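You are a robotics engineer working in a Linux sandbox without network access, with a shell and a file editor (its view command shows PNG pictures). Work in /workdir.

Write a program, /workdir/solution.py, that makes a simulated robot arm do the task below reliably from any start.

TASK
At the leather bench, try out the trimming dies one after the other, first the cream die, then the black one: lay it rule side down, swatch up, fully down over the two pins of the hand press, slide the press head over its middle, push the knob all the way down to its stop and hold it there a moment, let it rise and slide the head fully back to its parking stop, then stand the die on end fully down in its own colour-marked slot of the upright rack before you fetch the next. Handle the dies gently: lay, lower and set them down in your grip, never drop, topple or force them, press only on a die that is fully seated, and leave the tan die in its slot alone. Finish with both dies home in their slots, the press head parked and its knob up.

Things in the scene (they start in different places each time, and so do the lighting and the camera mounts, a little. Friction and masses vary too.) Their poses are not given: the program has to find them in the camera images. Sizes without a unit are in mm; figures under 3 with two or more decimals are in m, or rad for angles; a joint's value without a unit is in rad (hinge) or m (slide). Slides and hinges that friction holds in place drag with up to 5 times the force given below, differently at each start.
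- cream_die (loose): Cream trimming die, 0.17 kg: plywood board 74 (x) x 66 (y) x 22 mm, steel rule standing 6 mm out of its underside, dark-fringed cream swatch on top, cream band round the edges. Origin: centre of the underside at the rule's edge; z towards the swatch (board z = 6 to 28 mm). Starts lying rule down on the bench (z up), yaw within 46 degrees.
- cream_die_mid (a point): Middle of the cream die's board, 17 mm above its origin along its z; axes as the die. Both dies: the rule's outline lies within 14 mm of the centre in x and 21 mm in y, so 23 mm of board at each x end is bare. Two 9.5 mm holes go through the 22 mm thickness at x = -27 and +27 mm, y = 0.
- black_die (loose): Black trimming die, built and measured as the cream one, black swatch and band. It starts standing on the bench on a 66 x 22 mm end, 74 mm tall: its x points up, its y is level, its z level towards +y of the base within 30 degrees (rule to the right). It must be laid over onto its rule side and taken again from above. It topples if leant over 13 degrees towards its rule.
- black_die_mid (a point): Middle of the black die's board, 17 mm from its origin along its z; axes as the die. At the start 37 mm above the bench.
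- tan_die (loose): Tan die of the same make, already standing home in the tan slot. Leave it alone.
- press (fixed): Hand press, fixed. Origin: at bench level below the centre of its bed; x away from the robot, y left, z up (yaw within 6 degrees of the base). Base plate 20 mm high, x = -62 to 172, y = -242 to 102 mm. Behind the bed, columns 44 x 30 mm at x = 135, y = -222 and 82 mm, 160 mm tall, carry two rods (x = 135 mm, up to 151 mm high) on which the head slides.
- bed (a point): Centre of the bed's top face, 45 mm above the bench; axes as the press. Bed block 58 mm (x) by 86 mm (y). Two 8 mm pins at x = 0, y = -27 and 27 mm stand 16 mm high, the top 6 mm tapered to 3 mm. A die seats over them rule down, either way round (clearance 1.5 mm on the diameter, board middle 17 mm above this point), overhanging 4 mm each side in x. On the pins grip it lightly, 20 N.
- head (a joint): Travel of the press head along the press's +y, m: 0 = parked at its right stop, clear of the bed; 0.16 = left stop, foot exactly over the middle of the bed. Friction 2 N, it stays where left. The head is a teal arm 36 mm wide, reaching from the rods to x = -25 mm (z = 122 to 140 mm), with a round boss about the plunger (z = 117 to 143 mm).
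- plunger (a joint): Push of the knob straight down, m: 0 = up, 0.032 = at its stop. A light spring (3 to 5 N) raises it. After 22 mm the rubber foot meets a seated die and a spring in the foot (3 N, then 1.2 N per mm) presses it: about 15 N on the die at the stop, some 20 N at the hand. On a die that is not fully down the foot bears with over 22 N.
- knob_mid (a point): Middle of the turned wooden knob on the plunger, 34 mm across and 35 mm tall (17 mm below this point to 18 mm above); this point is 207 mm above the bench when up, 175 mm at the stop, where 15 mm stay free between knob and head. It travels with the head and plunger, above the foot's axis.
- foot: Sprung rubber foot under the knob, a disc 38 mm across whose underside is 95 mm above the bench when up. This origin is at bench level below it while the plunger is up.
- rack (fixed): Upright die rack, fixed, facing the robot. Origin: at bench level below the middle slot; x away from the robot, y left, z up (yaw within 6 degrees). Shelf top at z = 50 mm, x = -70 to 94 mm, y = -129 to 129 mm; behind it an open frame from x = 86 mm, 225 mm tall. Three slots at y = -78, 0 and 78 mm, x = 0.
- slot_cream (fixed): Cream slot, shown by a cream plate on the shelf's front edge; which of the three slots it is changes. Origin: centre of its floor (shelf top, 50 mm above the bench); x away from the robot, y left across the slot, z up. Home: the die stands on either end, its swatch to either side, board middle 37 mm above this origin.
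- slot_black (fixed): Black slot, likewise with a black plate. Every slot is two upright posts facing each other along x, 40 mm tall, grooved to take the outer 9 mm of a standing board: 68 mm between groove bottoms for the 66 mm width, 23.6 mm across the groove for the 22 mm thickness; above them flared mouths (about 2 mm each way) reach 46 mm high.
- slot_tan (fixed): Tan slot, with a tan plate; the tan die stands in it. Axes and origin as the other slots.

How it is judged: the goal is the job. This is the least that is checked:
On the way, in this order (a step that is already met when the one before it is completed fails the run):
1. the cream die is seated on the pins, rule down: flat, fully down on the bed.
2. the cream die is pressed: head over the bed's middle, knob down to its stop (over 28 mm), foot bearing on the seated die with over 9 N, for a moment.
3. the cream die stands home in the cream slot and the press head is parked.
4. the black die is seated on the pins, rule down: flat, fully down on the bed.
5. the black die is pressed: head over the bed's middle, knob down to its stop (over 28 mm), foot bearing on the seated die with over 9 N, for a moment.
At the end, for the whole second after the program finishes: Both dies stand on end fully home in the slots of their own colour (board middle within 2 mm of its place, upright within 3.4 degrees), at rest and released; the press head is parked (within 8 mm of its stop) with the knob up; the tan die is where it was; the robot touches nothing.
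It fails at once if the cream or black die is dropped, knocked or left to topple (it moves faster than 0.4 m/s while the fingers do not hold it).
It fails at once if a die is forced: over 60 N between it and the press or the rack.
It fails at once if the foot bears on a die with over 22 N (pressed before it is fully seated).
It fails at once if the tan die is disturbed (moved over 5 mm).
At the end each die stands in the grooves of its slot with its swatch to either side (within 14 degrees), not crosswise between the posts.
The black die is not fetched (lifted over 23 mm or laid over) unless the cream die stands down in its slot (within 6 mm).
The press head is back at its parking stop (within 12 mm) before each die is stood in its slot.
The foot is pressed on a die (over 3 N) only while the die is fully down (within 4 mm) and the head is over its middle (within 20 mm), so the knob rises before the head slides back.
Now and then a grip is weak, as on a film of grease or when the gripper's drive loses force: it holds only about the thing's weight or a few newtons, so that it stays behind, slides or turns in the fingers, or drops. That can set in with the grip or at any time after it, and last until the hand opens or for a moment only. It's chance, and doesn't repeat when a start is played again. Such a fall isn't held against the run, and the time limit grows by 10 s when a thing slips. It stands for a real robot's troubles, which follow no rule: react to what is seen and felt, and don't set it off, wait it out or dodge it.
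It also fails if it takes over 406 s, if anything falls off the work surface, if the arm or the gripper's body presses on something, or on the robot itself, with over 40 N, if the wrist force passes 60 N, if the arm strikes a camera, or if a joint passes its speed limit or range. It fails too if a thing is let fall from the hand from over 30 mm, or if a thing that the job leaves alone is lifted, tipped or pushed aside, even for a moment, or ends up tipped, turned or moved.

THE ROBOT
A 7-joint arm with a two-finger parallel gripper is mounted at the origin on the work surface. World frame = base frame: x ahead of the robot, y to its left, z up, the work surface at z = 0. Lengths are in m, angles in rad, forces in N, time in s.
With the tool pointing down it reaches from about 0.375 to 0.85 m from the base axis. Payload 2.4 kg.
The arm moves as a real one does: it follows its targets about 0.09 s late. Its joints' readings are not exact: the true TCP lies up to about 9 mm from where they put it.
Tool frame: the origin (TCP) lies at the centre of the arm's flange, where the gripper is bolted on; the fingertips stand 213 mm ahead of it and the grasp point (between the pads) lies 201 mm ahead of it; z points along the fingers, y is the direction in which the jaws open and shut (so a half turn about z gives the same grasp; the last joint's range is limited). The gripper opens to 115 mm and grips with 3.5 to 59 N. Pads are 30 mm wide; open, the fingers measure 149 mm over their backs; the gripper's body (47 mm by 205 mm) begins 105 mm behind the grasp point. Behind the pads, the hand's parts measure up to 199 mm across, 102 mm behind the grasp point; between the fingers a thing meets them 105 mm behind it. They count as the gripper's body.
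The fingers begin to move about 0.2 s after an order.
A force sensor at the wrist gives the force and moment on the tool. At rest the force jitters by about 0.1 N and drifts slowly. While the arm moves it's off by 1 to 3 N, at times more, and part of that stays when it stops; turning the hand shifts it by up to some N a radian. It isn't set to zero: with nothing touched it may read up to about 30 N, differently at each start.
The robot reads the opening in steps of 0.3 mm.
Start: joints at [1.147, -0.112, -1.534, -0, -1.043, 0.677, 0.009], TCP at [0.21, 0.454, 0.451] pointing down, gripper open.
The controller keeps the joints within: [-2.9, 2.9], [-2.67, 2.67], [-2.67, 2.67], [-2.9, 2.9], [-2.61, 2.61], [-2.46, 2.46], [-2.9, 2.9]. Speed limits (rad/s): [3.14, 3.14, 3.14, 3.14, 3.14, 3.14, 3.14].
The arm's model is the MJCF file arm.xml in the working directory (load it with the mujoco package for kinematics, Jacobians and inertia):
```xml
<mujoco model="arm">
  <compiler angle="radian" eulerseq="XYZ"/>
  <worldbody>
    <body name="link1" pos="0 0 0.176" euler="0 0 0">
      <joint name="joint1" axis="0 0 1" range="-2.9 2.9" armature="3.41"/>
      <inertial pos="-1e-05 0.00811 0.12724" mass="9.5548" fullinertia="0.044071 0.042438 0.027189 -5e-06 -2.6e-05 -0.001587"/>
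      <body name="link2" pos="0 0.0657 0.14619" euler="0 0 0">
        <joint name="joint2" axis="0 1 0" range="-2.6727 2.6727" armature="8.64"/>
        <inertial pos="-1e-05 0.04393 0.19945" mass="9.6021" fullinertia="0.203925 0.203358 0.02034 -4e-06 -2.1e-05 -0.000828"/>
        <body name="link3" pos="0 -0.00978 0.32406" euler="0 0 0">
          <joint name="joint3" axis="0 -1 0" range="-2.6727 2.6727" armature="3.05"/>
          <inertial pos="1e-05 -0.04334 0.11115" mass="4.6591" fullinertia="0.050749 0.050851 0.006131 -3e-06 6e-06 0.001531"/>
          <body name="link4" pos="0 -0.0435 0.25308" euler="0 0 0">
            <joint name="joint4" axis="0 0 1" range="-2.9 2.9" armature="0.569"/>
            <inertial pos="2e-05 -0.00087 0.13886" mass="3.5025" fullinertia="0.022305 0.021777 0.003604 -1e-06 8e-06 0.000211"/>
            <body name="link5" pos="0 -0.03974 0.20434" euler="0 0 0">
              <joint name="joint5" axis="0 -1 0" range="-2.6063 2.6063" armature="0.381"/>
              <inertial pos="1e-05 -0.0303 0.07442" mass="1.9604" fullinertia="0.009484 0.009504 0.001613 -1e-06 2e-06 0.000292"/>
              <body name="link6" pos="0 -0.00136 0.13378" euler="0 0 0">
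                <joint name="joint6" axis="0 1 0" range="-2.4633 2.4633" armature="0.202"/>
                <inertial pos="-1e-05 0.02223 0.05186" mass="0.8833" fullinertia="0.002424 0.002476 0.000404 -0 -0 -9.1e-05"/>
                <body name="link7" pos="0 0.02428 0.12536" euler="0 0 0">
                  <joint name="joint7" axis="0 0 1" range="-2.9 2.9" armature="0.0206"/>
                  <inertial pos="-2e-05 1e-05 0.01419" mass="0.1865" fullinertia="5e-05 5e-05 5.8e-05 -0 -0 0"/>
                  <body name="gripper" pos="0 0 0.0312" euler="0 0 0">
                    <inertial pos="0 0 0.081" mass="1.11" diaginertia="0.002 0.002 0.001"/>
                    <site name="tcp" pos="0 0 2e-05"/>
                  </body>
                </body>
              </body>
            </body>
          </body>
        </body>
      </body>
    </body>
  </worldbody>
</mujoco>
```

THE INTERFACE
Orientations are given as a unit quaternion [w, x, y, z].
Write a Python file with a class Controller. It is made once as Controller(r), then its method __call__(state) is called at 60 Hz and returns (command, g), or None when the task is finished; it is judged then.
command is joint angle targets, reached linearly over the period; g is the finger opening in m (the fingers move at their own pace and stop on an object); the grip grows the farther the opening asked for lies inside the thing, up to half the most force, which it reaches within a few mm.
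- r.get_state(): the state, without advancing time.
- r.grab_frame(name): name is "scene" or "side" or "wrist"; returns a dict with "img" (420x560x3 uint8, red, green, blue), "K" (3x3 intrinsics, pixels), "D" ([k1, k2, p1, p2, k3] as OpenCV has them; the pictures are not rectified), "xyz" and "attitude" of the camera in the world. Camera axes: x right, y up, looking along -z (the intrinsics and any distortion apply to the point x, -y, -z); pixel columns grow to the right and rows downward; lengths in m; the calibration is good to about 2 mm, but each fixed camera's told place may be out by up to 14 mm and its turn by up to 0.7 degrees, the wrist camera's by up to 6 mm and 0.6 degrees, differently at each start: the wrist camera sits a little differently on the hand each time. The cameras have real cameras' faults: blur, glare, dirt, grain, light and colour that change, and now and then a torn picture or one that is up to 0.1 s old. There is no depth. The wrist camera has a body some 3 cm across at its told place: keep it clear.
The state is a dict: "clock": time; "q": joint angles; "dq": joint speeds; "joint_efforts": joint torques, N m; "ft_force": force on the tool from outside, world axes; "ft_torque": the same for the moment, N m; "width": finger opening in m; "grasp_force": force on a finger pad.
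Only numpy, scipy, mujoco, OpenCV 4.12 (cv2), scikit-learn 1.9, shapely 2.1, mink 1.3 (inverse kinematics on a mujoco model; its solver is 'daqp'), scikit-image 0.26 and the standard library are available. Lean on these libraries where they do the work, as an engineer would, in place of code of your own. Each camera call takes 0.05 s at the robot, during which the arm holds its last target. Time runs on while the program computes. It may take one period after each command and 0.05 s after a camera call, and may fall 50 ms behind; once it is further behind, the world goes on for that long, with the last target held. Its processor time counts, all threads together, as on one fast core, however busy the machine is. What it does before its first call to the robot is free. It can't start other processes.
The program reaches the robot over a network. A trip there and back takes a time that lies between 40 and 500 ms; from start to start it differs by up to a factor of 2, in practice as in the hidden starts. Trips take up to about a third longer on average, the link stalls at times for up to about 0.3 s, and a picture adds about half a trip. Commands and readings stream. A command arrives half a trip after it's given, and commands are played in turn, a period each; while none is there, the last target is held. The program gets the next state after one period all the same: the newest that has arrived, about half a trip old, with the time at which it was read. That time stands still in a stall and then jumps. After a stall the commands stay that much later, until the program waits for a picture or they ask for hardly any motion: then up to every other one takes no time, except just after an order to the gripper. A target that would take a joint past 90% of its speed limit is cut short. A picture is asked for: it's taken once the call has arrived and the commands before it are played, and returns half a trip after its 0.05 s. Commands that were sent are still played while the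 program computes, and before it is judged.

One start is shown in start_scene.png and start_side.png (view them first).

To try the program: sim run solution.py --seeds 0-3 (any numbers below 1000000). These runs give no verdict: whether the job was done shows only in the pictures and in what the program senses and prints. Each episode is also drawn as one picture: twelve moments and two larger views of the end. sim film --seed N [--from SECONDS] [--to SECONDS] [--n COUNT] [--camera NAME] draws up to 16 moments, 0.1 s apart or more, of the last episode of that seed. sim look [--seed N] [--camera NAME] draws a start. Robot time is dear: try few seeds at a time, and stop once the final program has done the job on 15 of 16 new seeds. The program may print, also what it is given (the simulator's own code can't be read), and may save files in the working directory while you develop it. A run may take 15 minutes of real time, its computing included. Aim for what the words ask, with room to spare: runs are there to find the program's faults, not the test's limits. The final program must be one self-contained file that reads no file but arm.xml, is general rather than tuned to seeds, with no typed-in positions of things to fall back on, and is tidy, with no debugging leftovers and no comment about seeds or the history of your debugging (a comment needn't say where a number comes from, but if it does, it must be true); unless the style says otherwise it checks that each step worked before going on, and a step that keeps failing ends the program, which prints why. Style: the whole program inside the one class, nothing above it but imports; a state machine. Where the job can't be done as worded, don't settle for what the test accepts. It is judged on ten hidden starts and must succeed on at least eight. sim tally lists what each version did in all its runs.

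View /workdir/start_scene.png

View /workdir/start_side.png

```bash
cd /workdir; ls -la; sim --help; sim run --help; sim look --help; sim film --help; nproc; python -V
```

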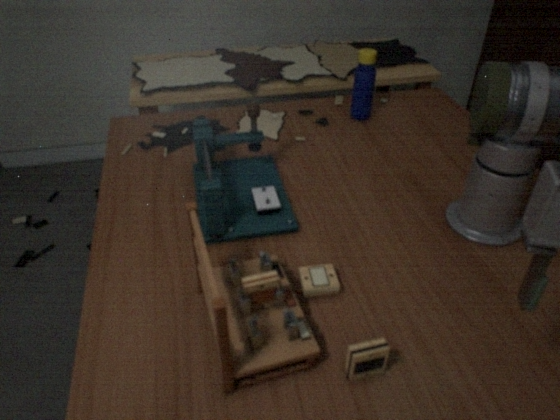

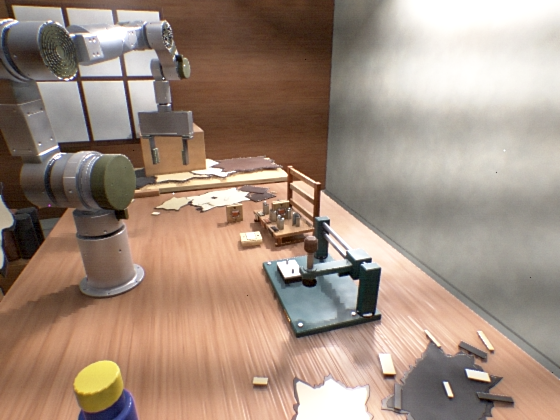

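```text
total 700
drwxr-xr-x  3 agent agent   4096 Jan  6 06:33 .
drwxr-xr-x 23 root  root    4096 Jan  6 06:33 ..
-rw-r--r--  1 agent agent   2427 Jan  1  1970 arm.xml
drwxr-xr-x  2 agent agent   4096 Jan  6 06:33 pics
-rw-r--r--  1 agent agent 350688 Jan  1  1970 start_scene.png
-rw-r--r--  1 agent agent 348057 Jan  1  1970 start_side.png
usage: sim [-h] {run,look,film,tally} ...

positional arguments:
  {run,look,film,tally}

options:
  -h, --help            show this help message and exit
usage: sim run [-h] [--seeds SEEDS] [--film] program

positional arguments:
  program

options:
  -h, --help     show this help message and exit
  --seeds SEEDS
  --film
usage: sim look [-h] [--seed SEED] [--camera CAMERA]

options:
  -h, --help       show this help message and exit
  --seed SEED
  --camera CAMERA
usage: sim film [-h] [--seed SEED] [--from START] [--to STOP] [--n N]
                [--camera CAMERA]

options:
  -h, --help       show this help message and exit
  --seed SEED
  --from START
  --to STOP
  --n N
  --camera CAMERA
4
Python 3.13.15
```

```bash
cd /workdir; sim look --seed 1; sim look --seed 2 --camera wrist; ls pics; sim tally
```

```text
picture: /workdir/pics/look_1.png
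picture: /workdir/pics/look_2.png
look_1.png
look_2.png
no runs yet
```

View /workdir/pics/look_1.png

View /workdir/pics/look_2.png

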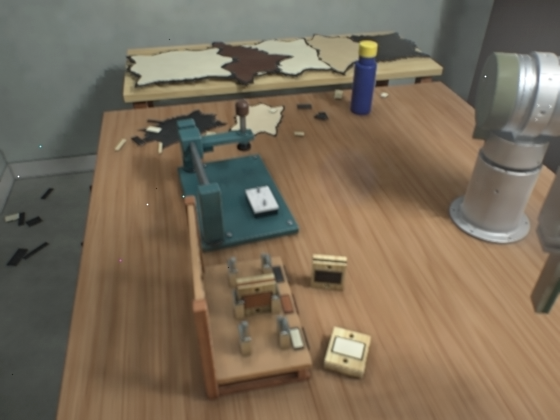

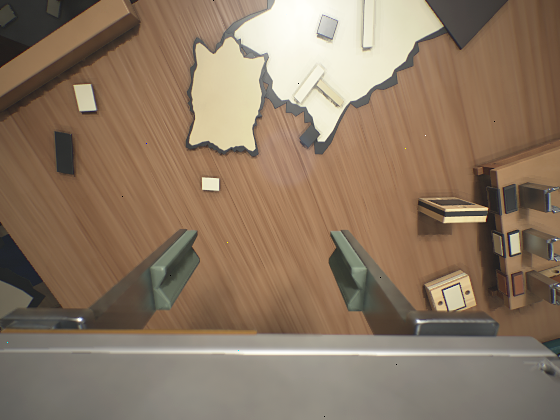

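```bash
mkdir -p /workdir/dev/d0; cd /workdir; cat > dev/grab.py <<'E'
import numpy as np, pickle, time, os
class Controller:
    def __init__(s,r):
        s.r=r
    def __call__(s,st):
        out={'st':st}
        for n in ('scene','side','wrist'):
            t=s.r.get_state()['clock']
            f=s.r.grab_frame(n); out[n]=f
            print(n,t,s.r.get_state()['clock'],f['xyz'],f['attitude'],np.array(f['K']).ravel(),f['D'],f.keys())
        print(st, os.getcwd())
        k=len(os.listdir('/workdir/dev/d0'))
        pickle.dump(out,open('/workdir/dev/d0/%d_%d.pkl'%(k,time.time_ns()%100000),'wb'))
        return None
E
time sim run dev/grab.py --seeds 0-5; ls dev/d0 pics
```

```text
seed 0: ran (2.51 s)
  peaks (forces smoothed over 0.04 s; joint_speed as a share of its limit): {'wrist_N': 0.15, 'joint_speed': 0.0}
  printed:
    scene 0.0 0.2667 [0.6921315  0.76943843 0.75942085] [0.09343979 0.05131319 0.42839775 0.89727996] [468.57125   0.      279.5       0.      468.57125 209.5       0.
       0.        1.     ] [0. 0. 0. 0. 0.] dict_keys(['img', 'K', 'D', 'xyz', 'attitude'])
    side 0.2667 0.6667 [ 0.22728233 -1.01802137  0.56029802] [ 0.81902912  0.55403183 -0.08465108 -0.1227771 ] [343.7175    0.      281.565     0.      343.1925  212.78125   0.
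       0.        1.     ] [-0.05363  0.0599   0.00045  0.00134 -0.0205 ] dict_keys(['img', 'K', 'D', 'xyz', 'attitude'])
    wrist 0.6667 1.1 [0.25400301 0.52248489 0.42807952] [ 0.96769374 -0.13170754  0.02944852 -0.2129665 ] [236.915   0.    275.825   0.    253.225 206.875   0.      0.      1.   ] [0. 0. 0. 0. 0.] dict_keys(['img', 'K', 'D', 'xyz', 'attitude'])
    {'clock': 0.0, 'q': array([ 1.14675055e+00, -1.06386528e-01, -1.53372935e+00,  1.42964919e-03,
           -1.04573409e+00,  6.76901139e-01,  8.81166027e-03]), 'dq': array([-0.00457115, -0.00078399, -0.00118799, -0.00112839,  0.0024532 ,
            0.00417733,  0.00051221]), 'joint_efforts': array([ 1.83485759e-03, -3.38966984e+01,  4.84699135e+01, -1.74467242e+00,
            2.90784705e+00,  3.38618583e-02,  5.21496955e-03]), 'ft_force': array([  3.45593984,   6.61633949, -11.08071119]), 'ft_torque': array([ 0.2920415 , -0.03606011,  0.06835729]), 'grasp_force': 0.0, 'width': 0.115194} /workdir
seed 1: ran (2.47 s)
  peaks (forces smoothed over 0.04 s; joint_speed as a share of its limit): {'wrist_N': 0.15, 'joint_speed': 0.0}
  printed:
    scene 0.0 0.275 [0.69838584 0.75036145 0.71338459] [0.09781983 0.04965601 0.43240387 0.89498182] [468.57125   0.      279.5       0.      468.57125 209.5       0.
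       0.        1.     ] [0. 0. 0. 0. 0.] dict_keys(['img', 'K', 'D', 'xyz', 'attitude'])
    side 0.275 0.5917 [ 0.22707222 -1.00452407  0.57567777] [ 0.82155654  0.54791748 -0.07539921 -0.13836997] [343.7175    0.      281.565     0.      343.1925  212.78125   0.
       0.        1.     ] [-0.05363  0.0599   0.00045  0.00134 -0.0205 ] dict_keys(['img', 'K', 'D', 'xyz', 'attitude'])
    wrist 0.5917 1.05 [0.25400345 0.52248393 0.42807973] [ 0.9676939  -0.13170863  0.02944944 -0.21296497] [236.915   0.    275.825   0.    253.225 206.875   0.      0.      1.   ] [0. 0. 0. 0. 0.] dict_keys(['img', 'K', 'D', 'xyz', 'attitude'])
    {'clock': 0.0, 'q': array([ 1.14675694e+00, -1.06380679e-01, -1.53373825e+00,  1.42329634e-03,
           -1.04573229e+00,  6.76918020e-01,  8.79904526e-03]), 'dq': array([-0.00411019,  0.00038669,  0.00482617,  0.00159865,  0.0028489 ,
            0.00178457,  0.00141532]), 'joint_efforts': array([ 2.56481697e-03, -3.38912668e+01,  4.84725246e+01, -1.73820672e+00,
            2.91268544e+00,  3.59479698e-02,  5.12992545e-03]), 'ft_force': array([ 0.97810574, -6.32607067, -2.85781095]), 'ft_torque': array([ 0.00515495, -0.04135353,  0.08289363]), 'grasp_force': 0.0, 'width': 0.115194} /workdir
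seed 2: ran (2.41 s)
  peaks (forces smoothed over 0.04 s; joint_speed as a share of its limit): {'wrist_N': 0.15, 'joint_speed': 0.0}
  printed:
    scene 0.0 0.2917 [0.70887624 0.78204119 0.73725836] [0.10876324 0.04143751 0.43723733 0.89178305] [468.57125   0.      279.5       0.      468.57125 209.5       0.
       0.        1.     ] [0. 0. 0. 0. 0.] dict_keys(['img', 'K', 'D', 'xyz', 'attitude'])
    side 0.2917 0.6417 [ 0.22555887 -0.99566444  0.59884936] [ 0.8271563   0.53958587 -0.09222919 -0.1270957 ] [343.7175    0.      281.565     0.      343.1925  212.78125   0.
       0.        1.     ] [-0.05363  0.0599   0.00045  0.00134 -0.0205 ] dict_keys(['img', 'K', 'D', 'xyz', 'attitude'])
    wrist 0.6417 0.9583 [0.25400346 0.52248413 0.42808041] [ 0.96769427 -0.1317083   0.02945012 -0.2129634 ] [236.915   0.    275.825   0.    253.225 206.875   0.      0.      1.   ] [0. 0. 0. 0. 0.] dict_keys(['img', 'K', 'D', 'xyz', 'attitude'])
    {'clock': 0.0, 'q': array([ 1.14676553e+00, -1.06380460e-01, -1.53373415e+00,  1.42905402e-03,
           -1.04573924e+00,  6.76923140e-01,  8.80329866e-03]), 'dq': array([ 0.00054617,  0.00164441,  0.00331178, -0.0034265 ,  0.00245976,
            0.00017613,  0.0004409 ]), 'joint_efforts': array([ 1.73686961e-03, -3.38962524e+01,  4.84644067e+01, -1.74473167e+00,
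            2.90933509e+00,  3.42304926e-02, -6.60154826e-04]), 'ft_force': array([-0.25862393, -2.39539897, -9.51409583]), 'ft_torque': array([-0.052763  , -0.12561368,  0.03222859]), 'grasp_force': 0.0, 'width': 0.115194} /workdir
seed 3: ran (2.26 s)
  peaks (forces smoothed over 0.04 s; joint_speed as a share of its limit): {'wrist_N': 0.15, 'joint_speed': 0.0}
  printed:
    scene 0.0 0.2167 [0.71070314 0.7684072  0.73911238] [0.10091684 0.04461636 0.43618471 0.89306667] [468.57125   0.      279.5       0.      468.57125 209.5       0.
       0.        1.     ] [0. 0. 0. 0. 0.] dict_keys(['img', 'K', 'D', 'xyz', 'attitude'])
    side 0.2167 0.5667 [ 0.20665015 -0.98649807  0.56476706] [ 0.82054213  0.54960401 -0.09352883 -0.12608886] [343.7175    0.      281.565     0.      343.1925  212.78125   0.
       0.        1.     ] [-0.05363  0.0599   0.00045  0.00134 -0.0205 ] dict_keys(['img', 'K', 'D', 'xyz', 'attitude'])
    wrist 0.5667 0.8833 [0.25400753 0.52248213 0.42808107] [ 0.9676932  -0.13170734  0.02944665 -0.21296936] [236.915   0.    275.825   0.    253.225 206.875   0.      0.      1.   ] [0. 0. 0. 0. 0.] dict_keys(['img', 'K', 'D', 'xyz', 'attitude'])
    {'clock': 0.0, 'q': array([ 1.14675934e+00, -1.06381609e-01, -1.53374052e+00,  1.42832872e-03,
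           -1.04572370e+00,  6.76914657e-01,  8.80531117e-03]), 'dq': array([-1.09927848e-03,  2.26655304e-03,  8.00593801e-04, -2.69254619e-03,
            9.32542047e-04, -2.52620267e-03,  2.98185486e-05]), 'joint_efforts': array([ 7.25135022e-03, -3.38939329e+01,  4.84672424e+01, -1.74969209e+00,
            2.90919388e+00,  3.73831243e-02,  6.26352171e-03]), 'ft_force': array([3.12857996, 0.0058654 , 0.32819723]), 'ft_torque': array([-0.00355247, -0.04056533,  0.01747415]), 'grasp_force': 0.0, 'width': 0.115194} /workdir
seed 4: ran (2.44 s)
  peaks (forces smoothed over 0.04 s; joint_speed as a share of its limit): {'wrist_N': 0.15, 'joint_speed': 0.0}
  printed:
    scene 0.0 0.2917 [0.70741964 0.79106526 0.74560155] [0.11100733 0.05348455 0.44015588 0.88942654] [468.57125   0.      279.5       0.      468.57125 209.5       0.
       0.        1.     ] [0. 0. 0. 0. 0.] dict_keys(['img', 'K', 'D', 'xyz', 'attitude'])
    side 0.2917 0.675 [ 0.24233577 -1.03442161  0.59044384] [ 0.82554027  0.54930166 -0.07015651 -0.10876127] [343.7175    0.      281.565     0.      343.1925  212.78125   0.
       0.        1.     ] [-0.05363  0.0599   0.00045  0.00134 -0.0205 ] dict_keys(['img', 'K', 'D', 'xyz', 'attitude'])
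    wrist 0.675 1.0417 [0.25400761 0.5224824  0.42808033] [ 0.96769331 -0.13170863  0.02944797 -0.21296785] [236.915   0.    275.825   0.    253.225 206.875   0.      0.      1.   ] [0. 0. 0. 0. 0.] dict_keys(['img', 'K', 'D', 'xyz', 'attitude'])
    {'clock': 0.0, 'q': array([ 1.14675844e+00, -1.06380410e-01, -1.53373595e+00,  1.43344626e-03,
           -1.04573096e+00,  6.76914222e-01,  8.79146129e-03]), 'dq': array([-2.33028507e-03, -8.78304510e-04, -2.45051979e-05, -3.84942440e-04,
            2.14153720e-03, -1.23964004e-03,  2.16453650e-05]), 'joint_efforts': array([ 3.68609035e-03, -3.39006482e+01,  4.84652576e+01, -1.74373558e+00,
            2.90672298e+00,  4.13810716e-02, -1.97595705e-03]), 'ft_force': array([-7.80724902, -0.66976174, -2.35193083]), 'ft_torque': array([-0.04148431,  0.22799378,  0.09701122]), 'grasp_force': 0.0, 'width': 0.115194} /workdir
seed 5: ran (2.43 s)
  peaks (forces smoothed over 0.04 s; joint_speed as a share of its limit): {'wrist_N': 0.15, 'joint_speed': 0.0}
  printed:
    scene 0.0 0.4333 [0.70228073 0.76229063 0.74196622] [0.07229782 0.04835746 0.4409193  0.89332231] [468.57125   0.      279.5       0.      468.57125 209.5       0.
       0.        1.     ] [0. 0. 0. 0. 0.] dict_keys(['img', 'K', 'D', 'xyz', 'attitude'])
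    side 0.4333 0.7417 [ 0.20569607 -1.00861928  0.58556191] [ 0.81489268  0.55763193 -0.07900202 -0.13694971] [343.7175    0.      281.565     0.      343.1925  212.78125   0.
       0.        1.     ] [-0.05363  0.0599   0.00045  0.00134 -0.0205 ] dict_keys(['img', 'K', 'D', 'xyz', 'attitude'])
    wrist 0.7417 1.0417 [0.25400561 0.52248344 0.42808071] [ 0.96769374 -0.13170754  0.02944852 -0.2129665 ] [236.915   0.    275.825   0.    253.225 206.875   0.      0.      1.   ] [0. 0. 0. 0. 0.] dict_keys(['img', 'K', 'D', 'xyz', 'attitude'])
    {'clock': 0.0, 'q': array([ 1.14675982e+00, -1.06387177e-01, -1.53373761e+00,  1.41859588e-03,
           -1.04572975e+00,  6.76906203e-01,  8.78952825e-03]), 'dq': array([-0.00296502, -0.00227275,  0.00238126, -0.00117753,  0.00232203,
           -0.00458394, -0.001806  ]), 'joint_efforts': array([ 5.95159333e-03, -3.39019674e+01,  4.84702357e+01, -1.75219221e+00,
            2.90574284e+00,  3.28815658e-02,  7.43151970e-03]), 'ft_force': array([ 1.50322817, -7.7782062 , -1.52478481]), 'ft_torque': array([-0.48868698, -0.02948651, -0.32210782]), 'grasp_force': 0.0, 'width': 0.115194} /workdir
6 run
dev/d0:
0_53050.pkl
1_12373.pkl
2_93863.pkl
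3_53657.pkl
4_72491.pkl
5_98849.pkl

pics:
look_1.png
look_2.png

real	0m6.202s
user	0m0.031s
sys	0m0.000s
```

```bash
cd /workdir; cat > dev/a.py <<'E'
import pickle,glob,cv2,numpy as np,mujoco
from scipy.spatial.transform import Rotation as Ro
np.set_printoptions(precision=4,suppress=True)
m=mujoco.MjModel.from_xml_path('arm.xml');d=mujoco.MjData(m)
fs=sorted(glob.glob('dev/d0/*.pkl'));rows=[]
for f in fs:
    o=pickle.load(open(f,'rb'))
    d.qpos[:]=o['st']['q'];mujoco.mj_kinematics(m,d)
    p=d.site_xpos[0];R=d.site_xmat[0].reshape(3,3)
    w=o['wrist'];Rc=Ro.from_quat(w['attitude'],scalar_first=True).as_matrix()
    print(p,R.T@(w['xyz']-p));
    rows.append(np.hstack([o[n]['img'] for n in('scene','side','wrist')]))
print(R);print(R.T@Rc)
cv2.imwrite('pics/a.png',np.vstack(rows[:3])[...,::-1]);cv2.imwrite('pics/b.png',np.vstack(rows[3:])[...,::-1])
E
python dev/a.py
```

View /workdir/pics/a.png

View /workdir/pics/b.png

```text
[0.2093 0.454  0.4482] [-0.0811 -0.0119  0.0194]
[0.2093 0.454  0.4482] [-0.0811 -0.0119  0.0194]
[0.2093 0.454  0.4482] [-0.0811 -0.0119  0.0194]
[0.2094 0.454  0.4482] [-0.0811 -0.0118  0.0195]
[0.2093 0.454  0.4482] [-0.0811 -0.0119  0.0194]
[0.2093 0.454  0.4482] [-0.0811 -0.0119  0.0194]
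[[-0.4192 -0.9079 -0.0047]
 [-0.9078  0.4193 -0.0071]
 [ 0.0084  0.0013 -1.    ]]
[[ 0.0007 -0.9658 -0.2593]
 [-1.     -0.0008  0.0002]
 [-0.0004  0.2593 -0.9658]]
```

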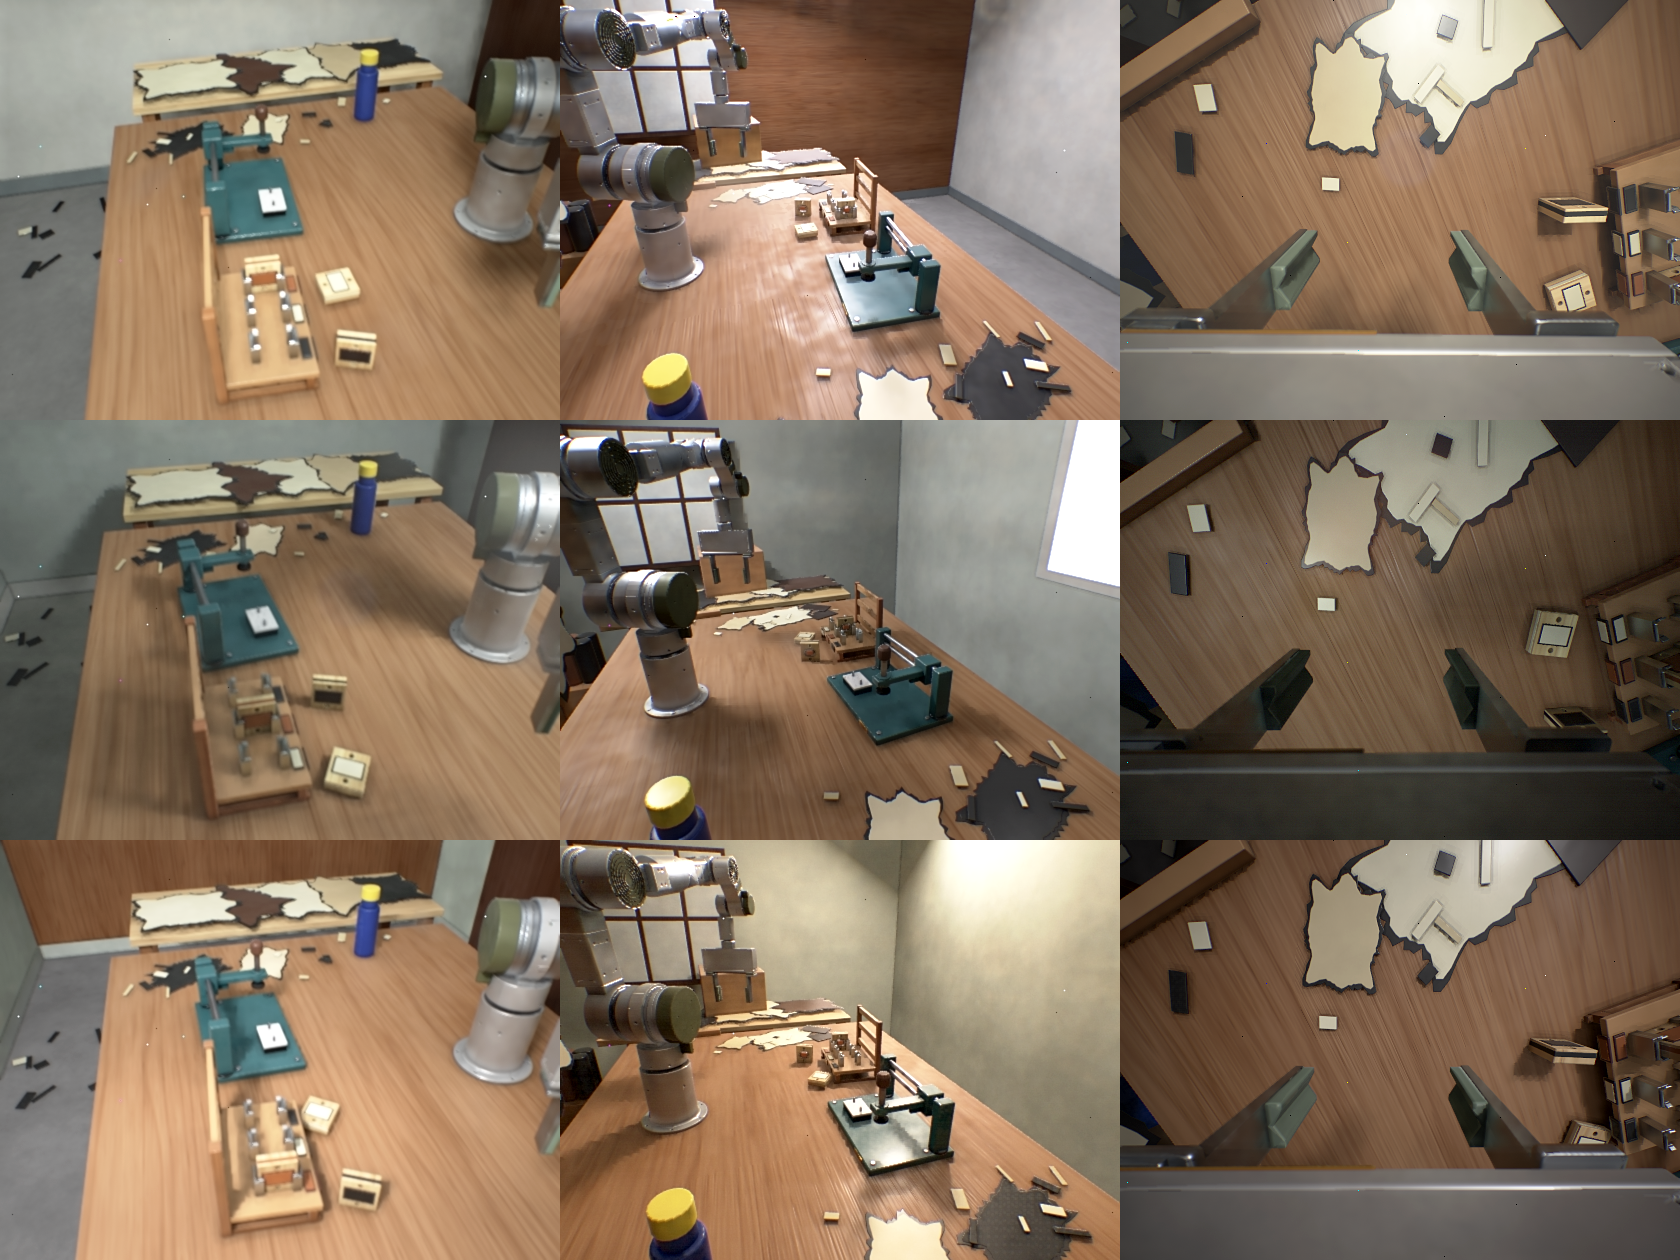

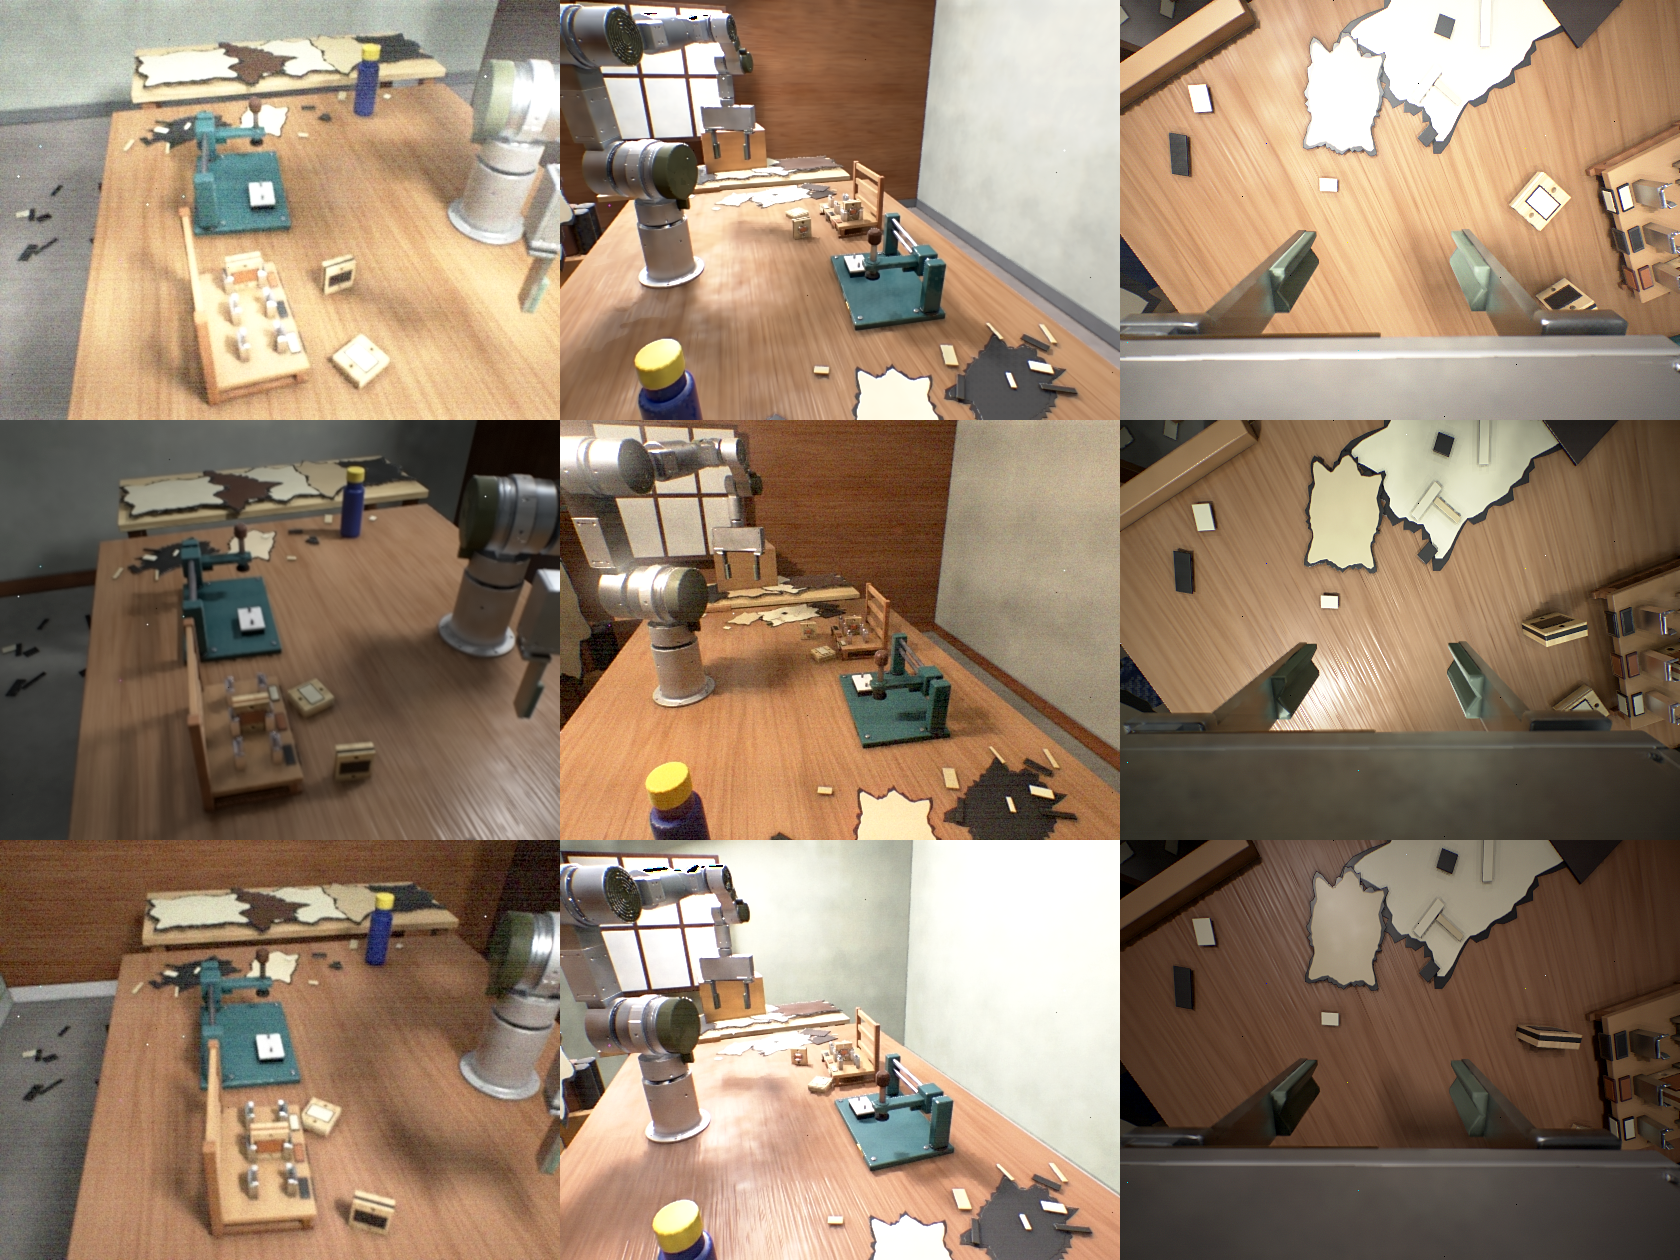

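```bash
cd /workdir; cat > dev/b.py <<'E'
import pickle,glob,cv2,numpy as np
from scipy.spatial.transform import Rotation as Ro
np.set_printoptions(precision=3,suppress=True)
fs=sorted(glob.glob('dev/d0/*.pkl'))
pts=[[(272,202,.045),(270,312,.05),(337,281,.028),(356,350,.037)],
[(262,200,.045),(258,305,.05),(348,348,.028),(329,272,.037)],
[(272,196,.045),(272,310,.05),(320,271,.028),(360,350,.037)],
[(262,193,.045),(255,310,.05),(360,357,.028),(339,275,.037)],
[(251,198,.045),(252,310,.05),(311,273,.028),(354,343,.037)],
[(270,205,.045),(270,313,.05),(321,272,.028),(372,372,.037)]]
for f,P in zip(fs,pts):
    w=pickle.load(open(f,'rb'))['scene'];R=Ro.from_quat(w['attitude'],scalar_first=True).as_matrix()@np.diag([1,-1,-1])
    print([ (w['xyz']+(r:=R@np.linalg.solve(w['K'],[u,v,1]))*(z-w['xyz'][2])/r[2])[:2] for u,v,z in P])
E
python dev/b.py; python -c "
import mink,inspect;print(inspect.signature(mink.solve_ik),inspect.signature(mink.FrameTask),inspect.signature(mink.PostureTask))"
```

```text
[array([ 0.529, -0.121]), array([0.609, 0.218]), array([0.455, 0.155]), array([0.479, 0.327])]
[array([ 0.544, -0.116]), array([0.612, 0.198]), array([0.476, 0.306]), array([0.457, 0.135])]
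[array([ 0.528, -0.158]), array([0.604, 0.202]), array([0.48 , 0.104]), array([0.47 , 0.314])]
[array([ 0.526, -0.169]), array([0.608, 0.2  ]), array([0.439, 0.325]), array([0.418, 0.134])]
[array([ 0.543, -0.164]), array([0.615, 0.201]), array([0.469, 0.113]), array([0.449, 0.311])]
[array([ 0.55 , -0.156]), array([0.604, 0.186]), array([0.475, 0.074]), array([0.45, 0.33])]
(configuration: mink.configuration.Configuration, tasks: Sequence[mink.tasks.task.BaseTask], dt: float, solver: str, damping: float = 1e-12, safety_break: bool = False, limits: Optional[Sequence[mink.limits.limit.Limit]] = None, constraints: Optional[Sequence[mink.tasks.task.Task]] = None, **kwargs) -> numpy.ndarray (frame_name: 'str | int', frame_type: 'str', position_cost: 'npt.ArrayLike', orientation_cost: 'npt.ArrayLike', gain: 'float' = 1.0, lm_damping: 'float' = 0.0) (model: 'mujoco.MjModel', cost: 'npt.ArrayLike', gain: 'float' = 1.0, lm_damping: 'float' = 0.0)
```

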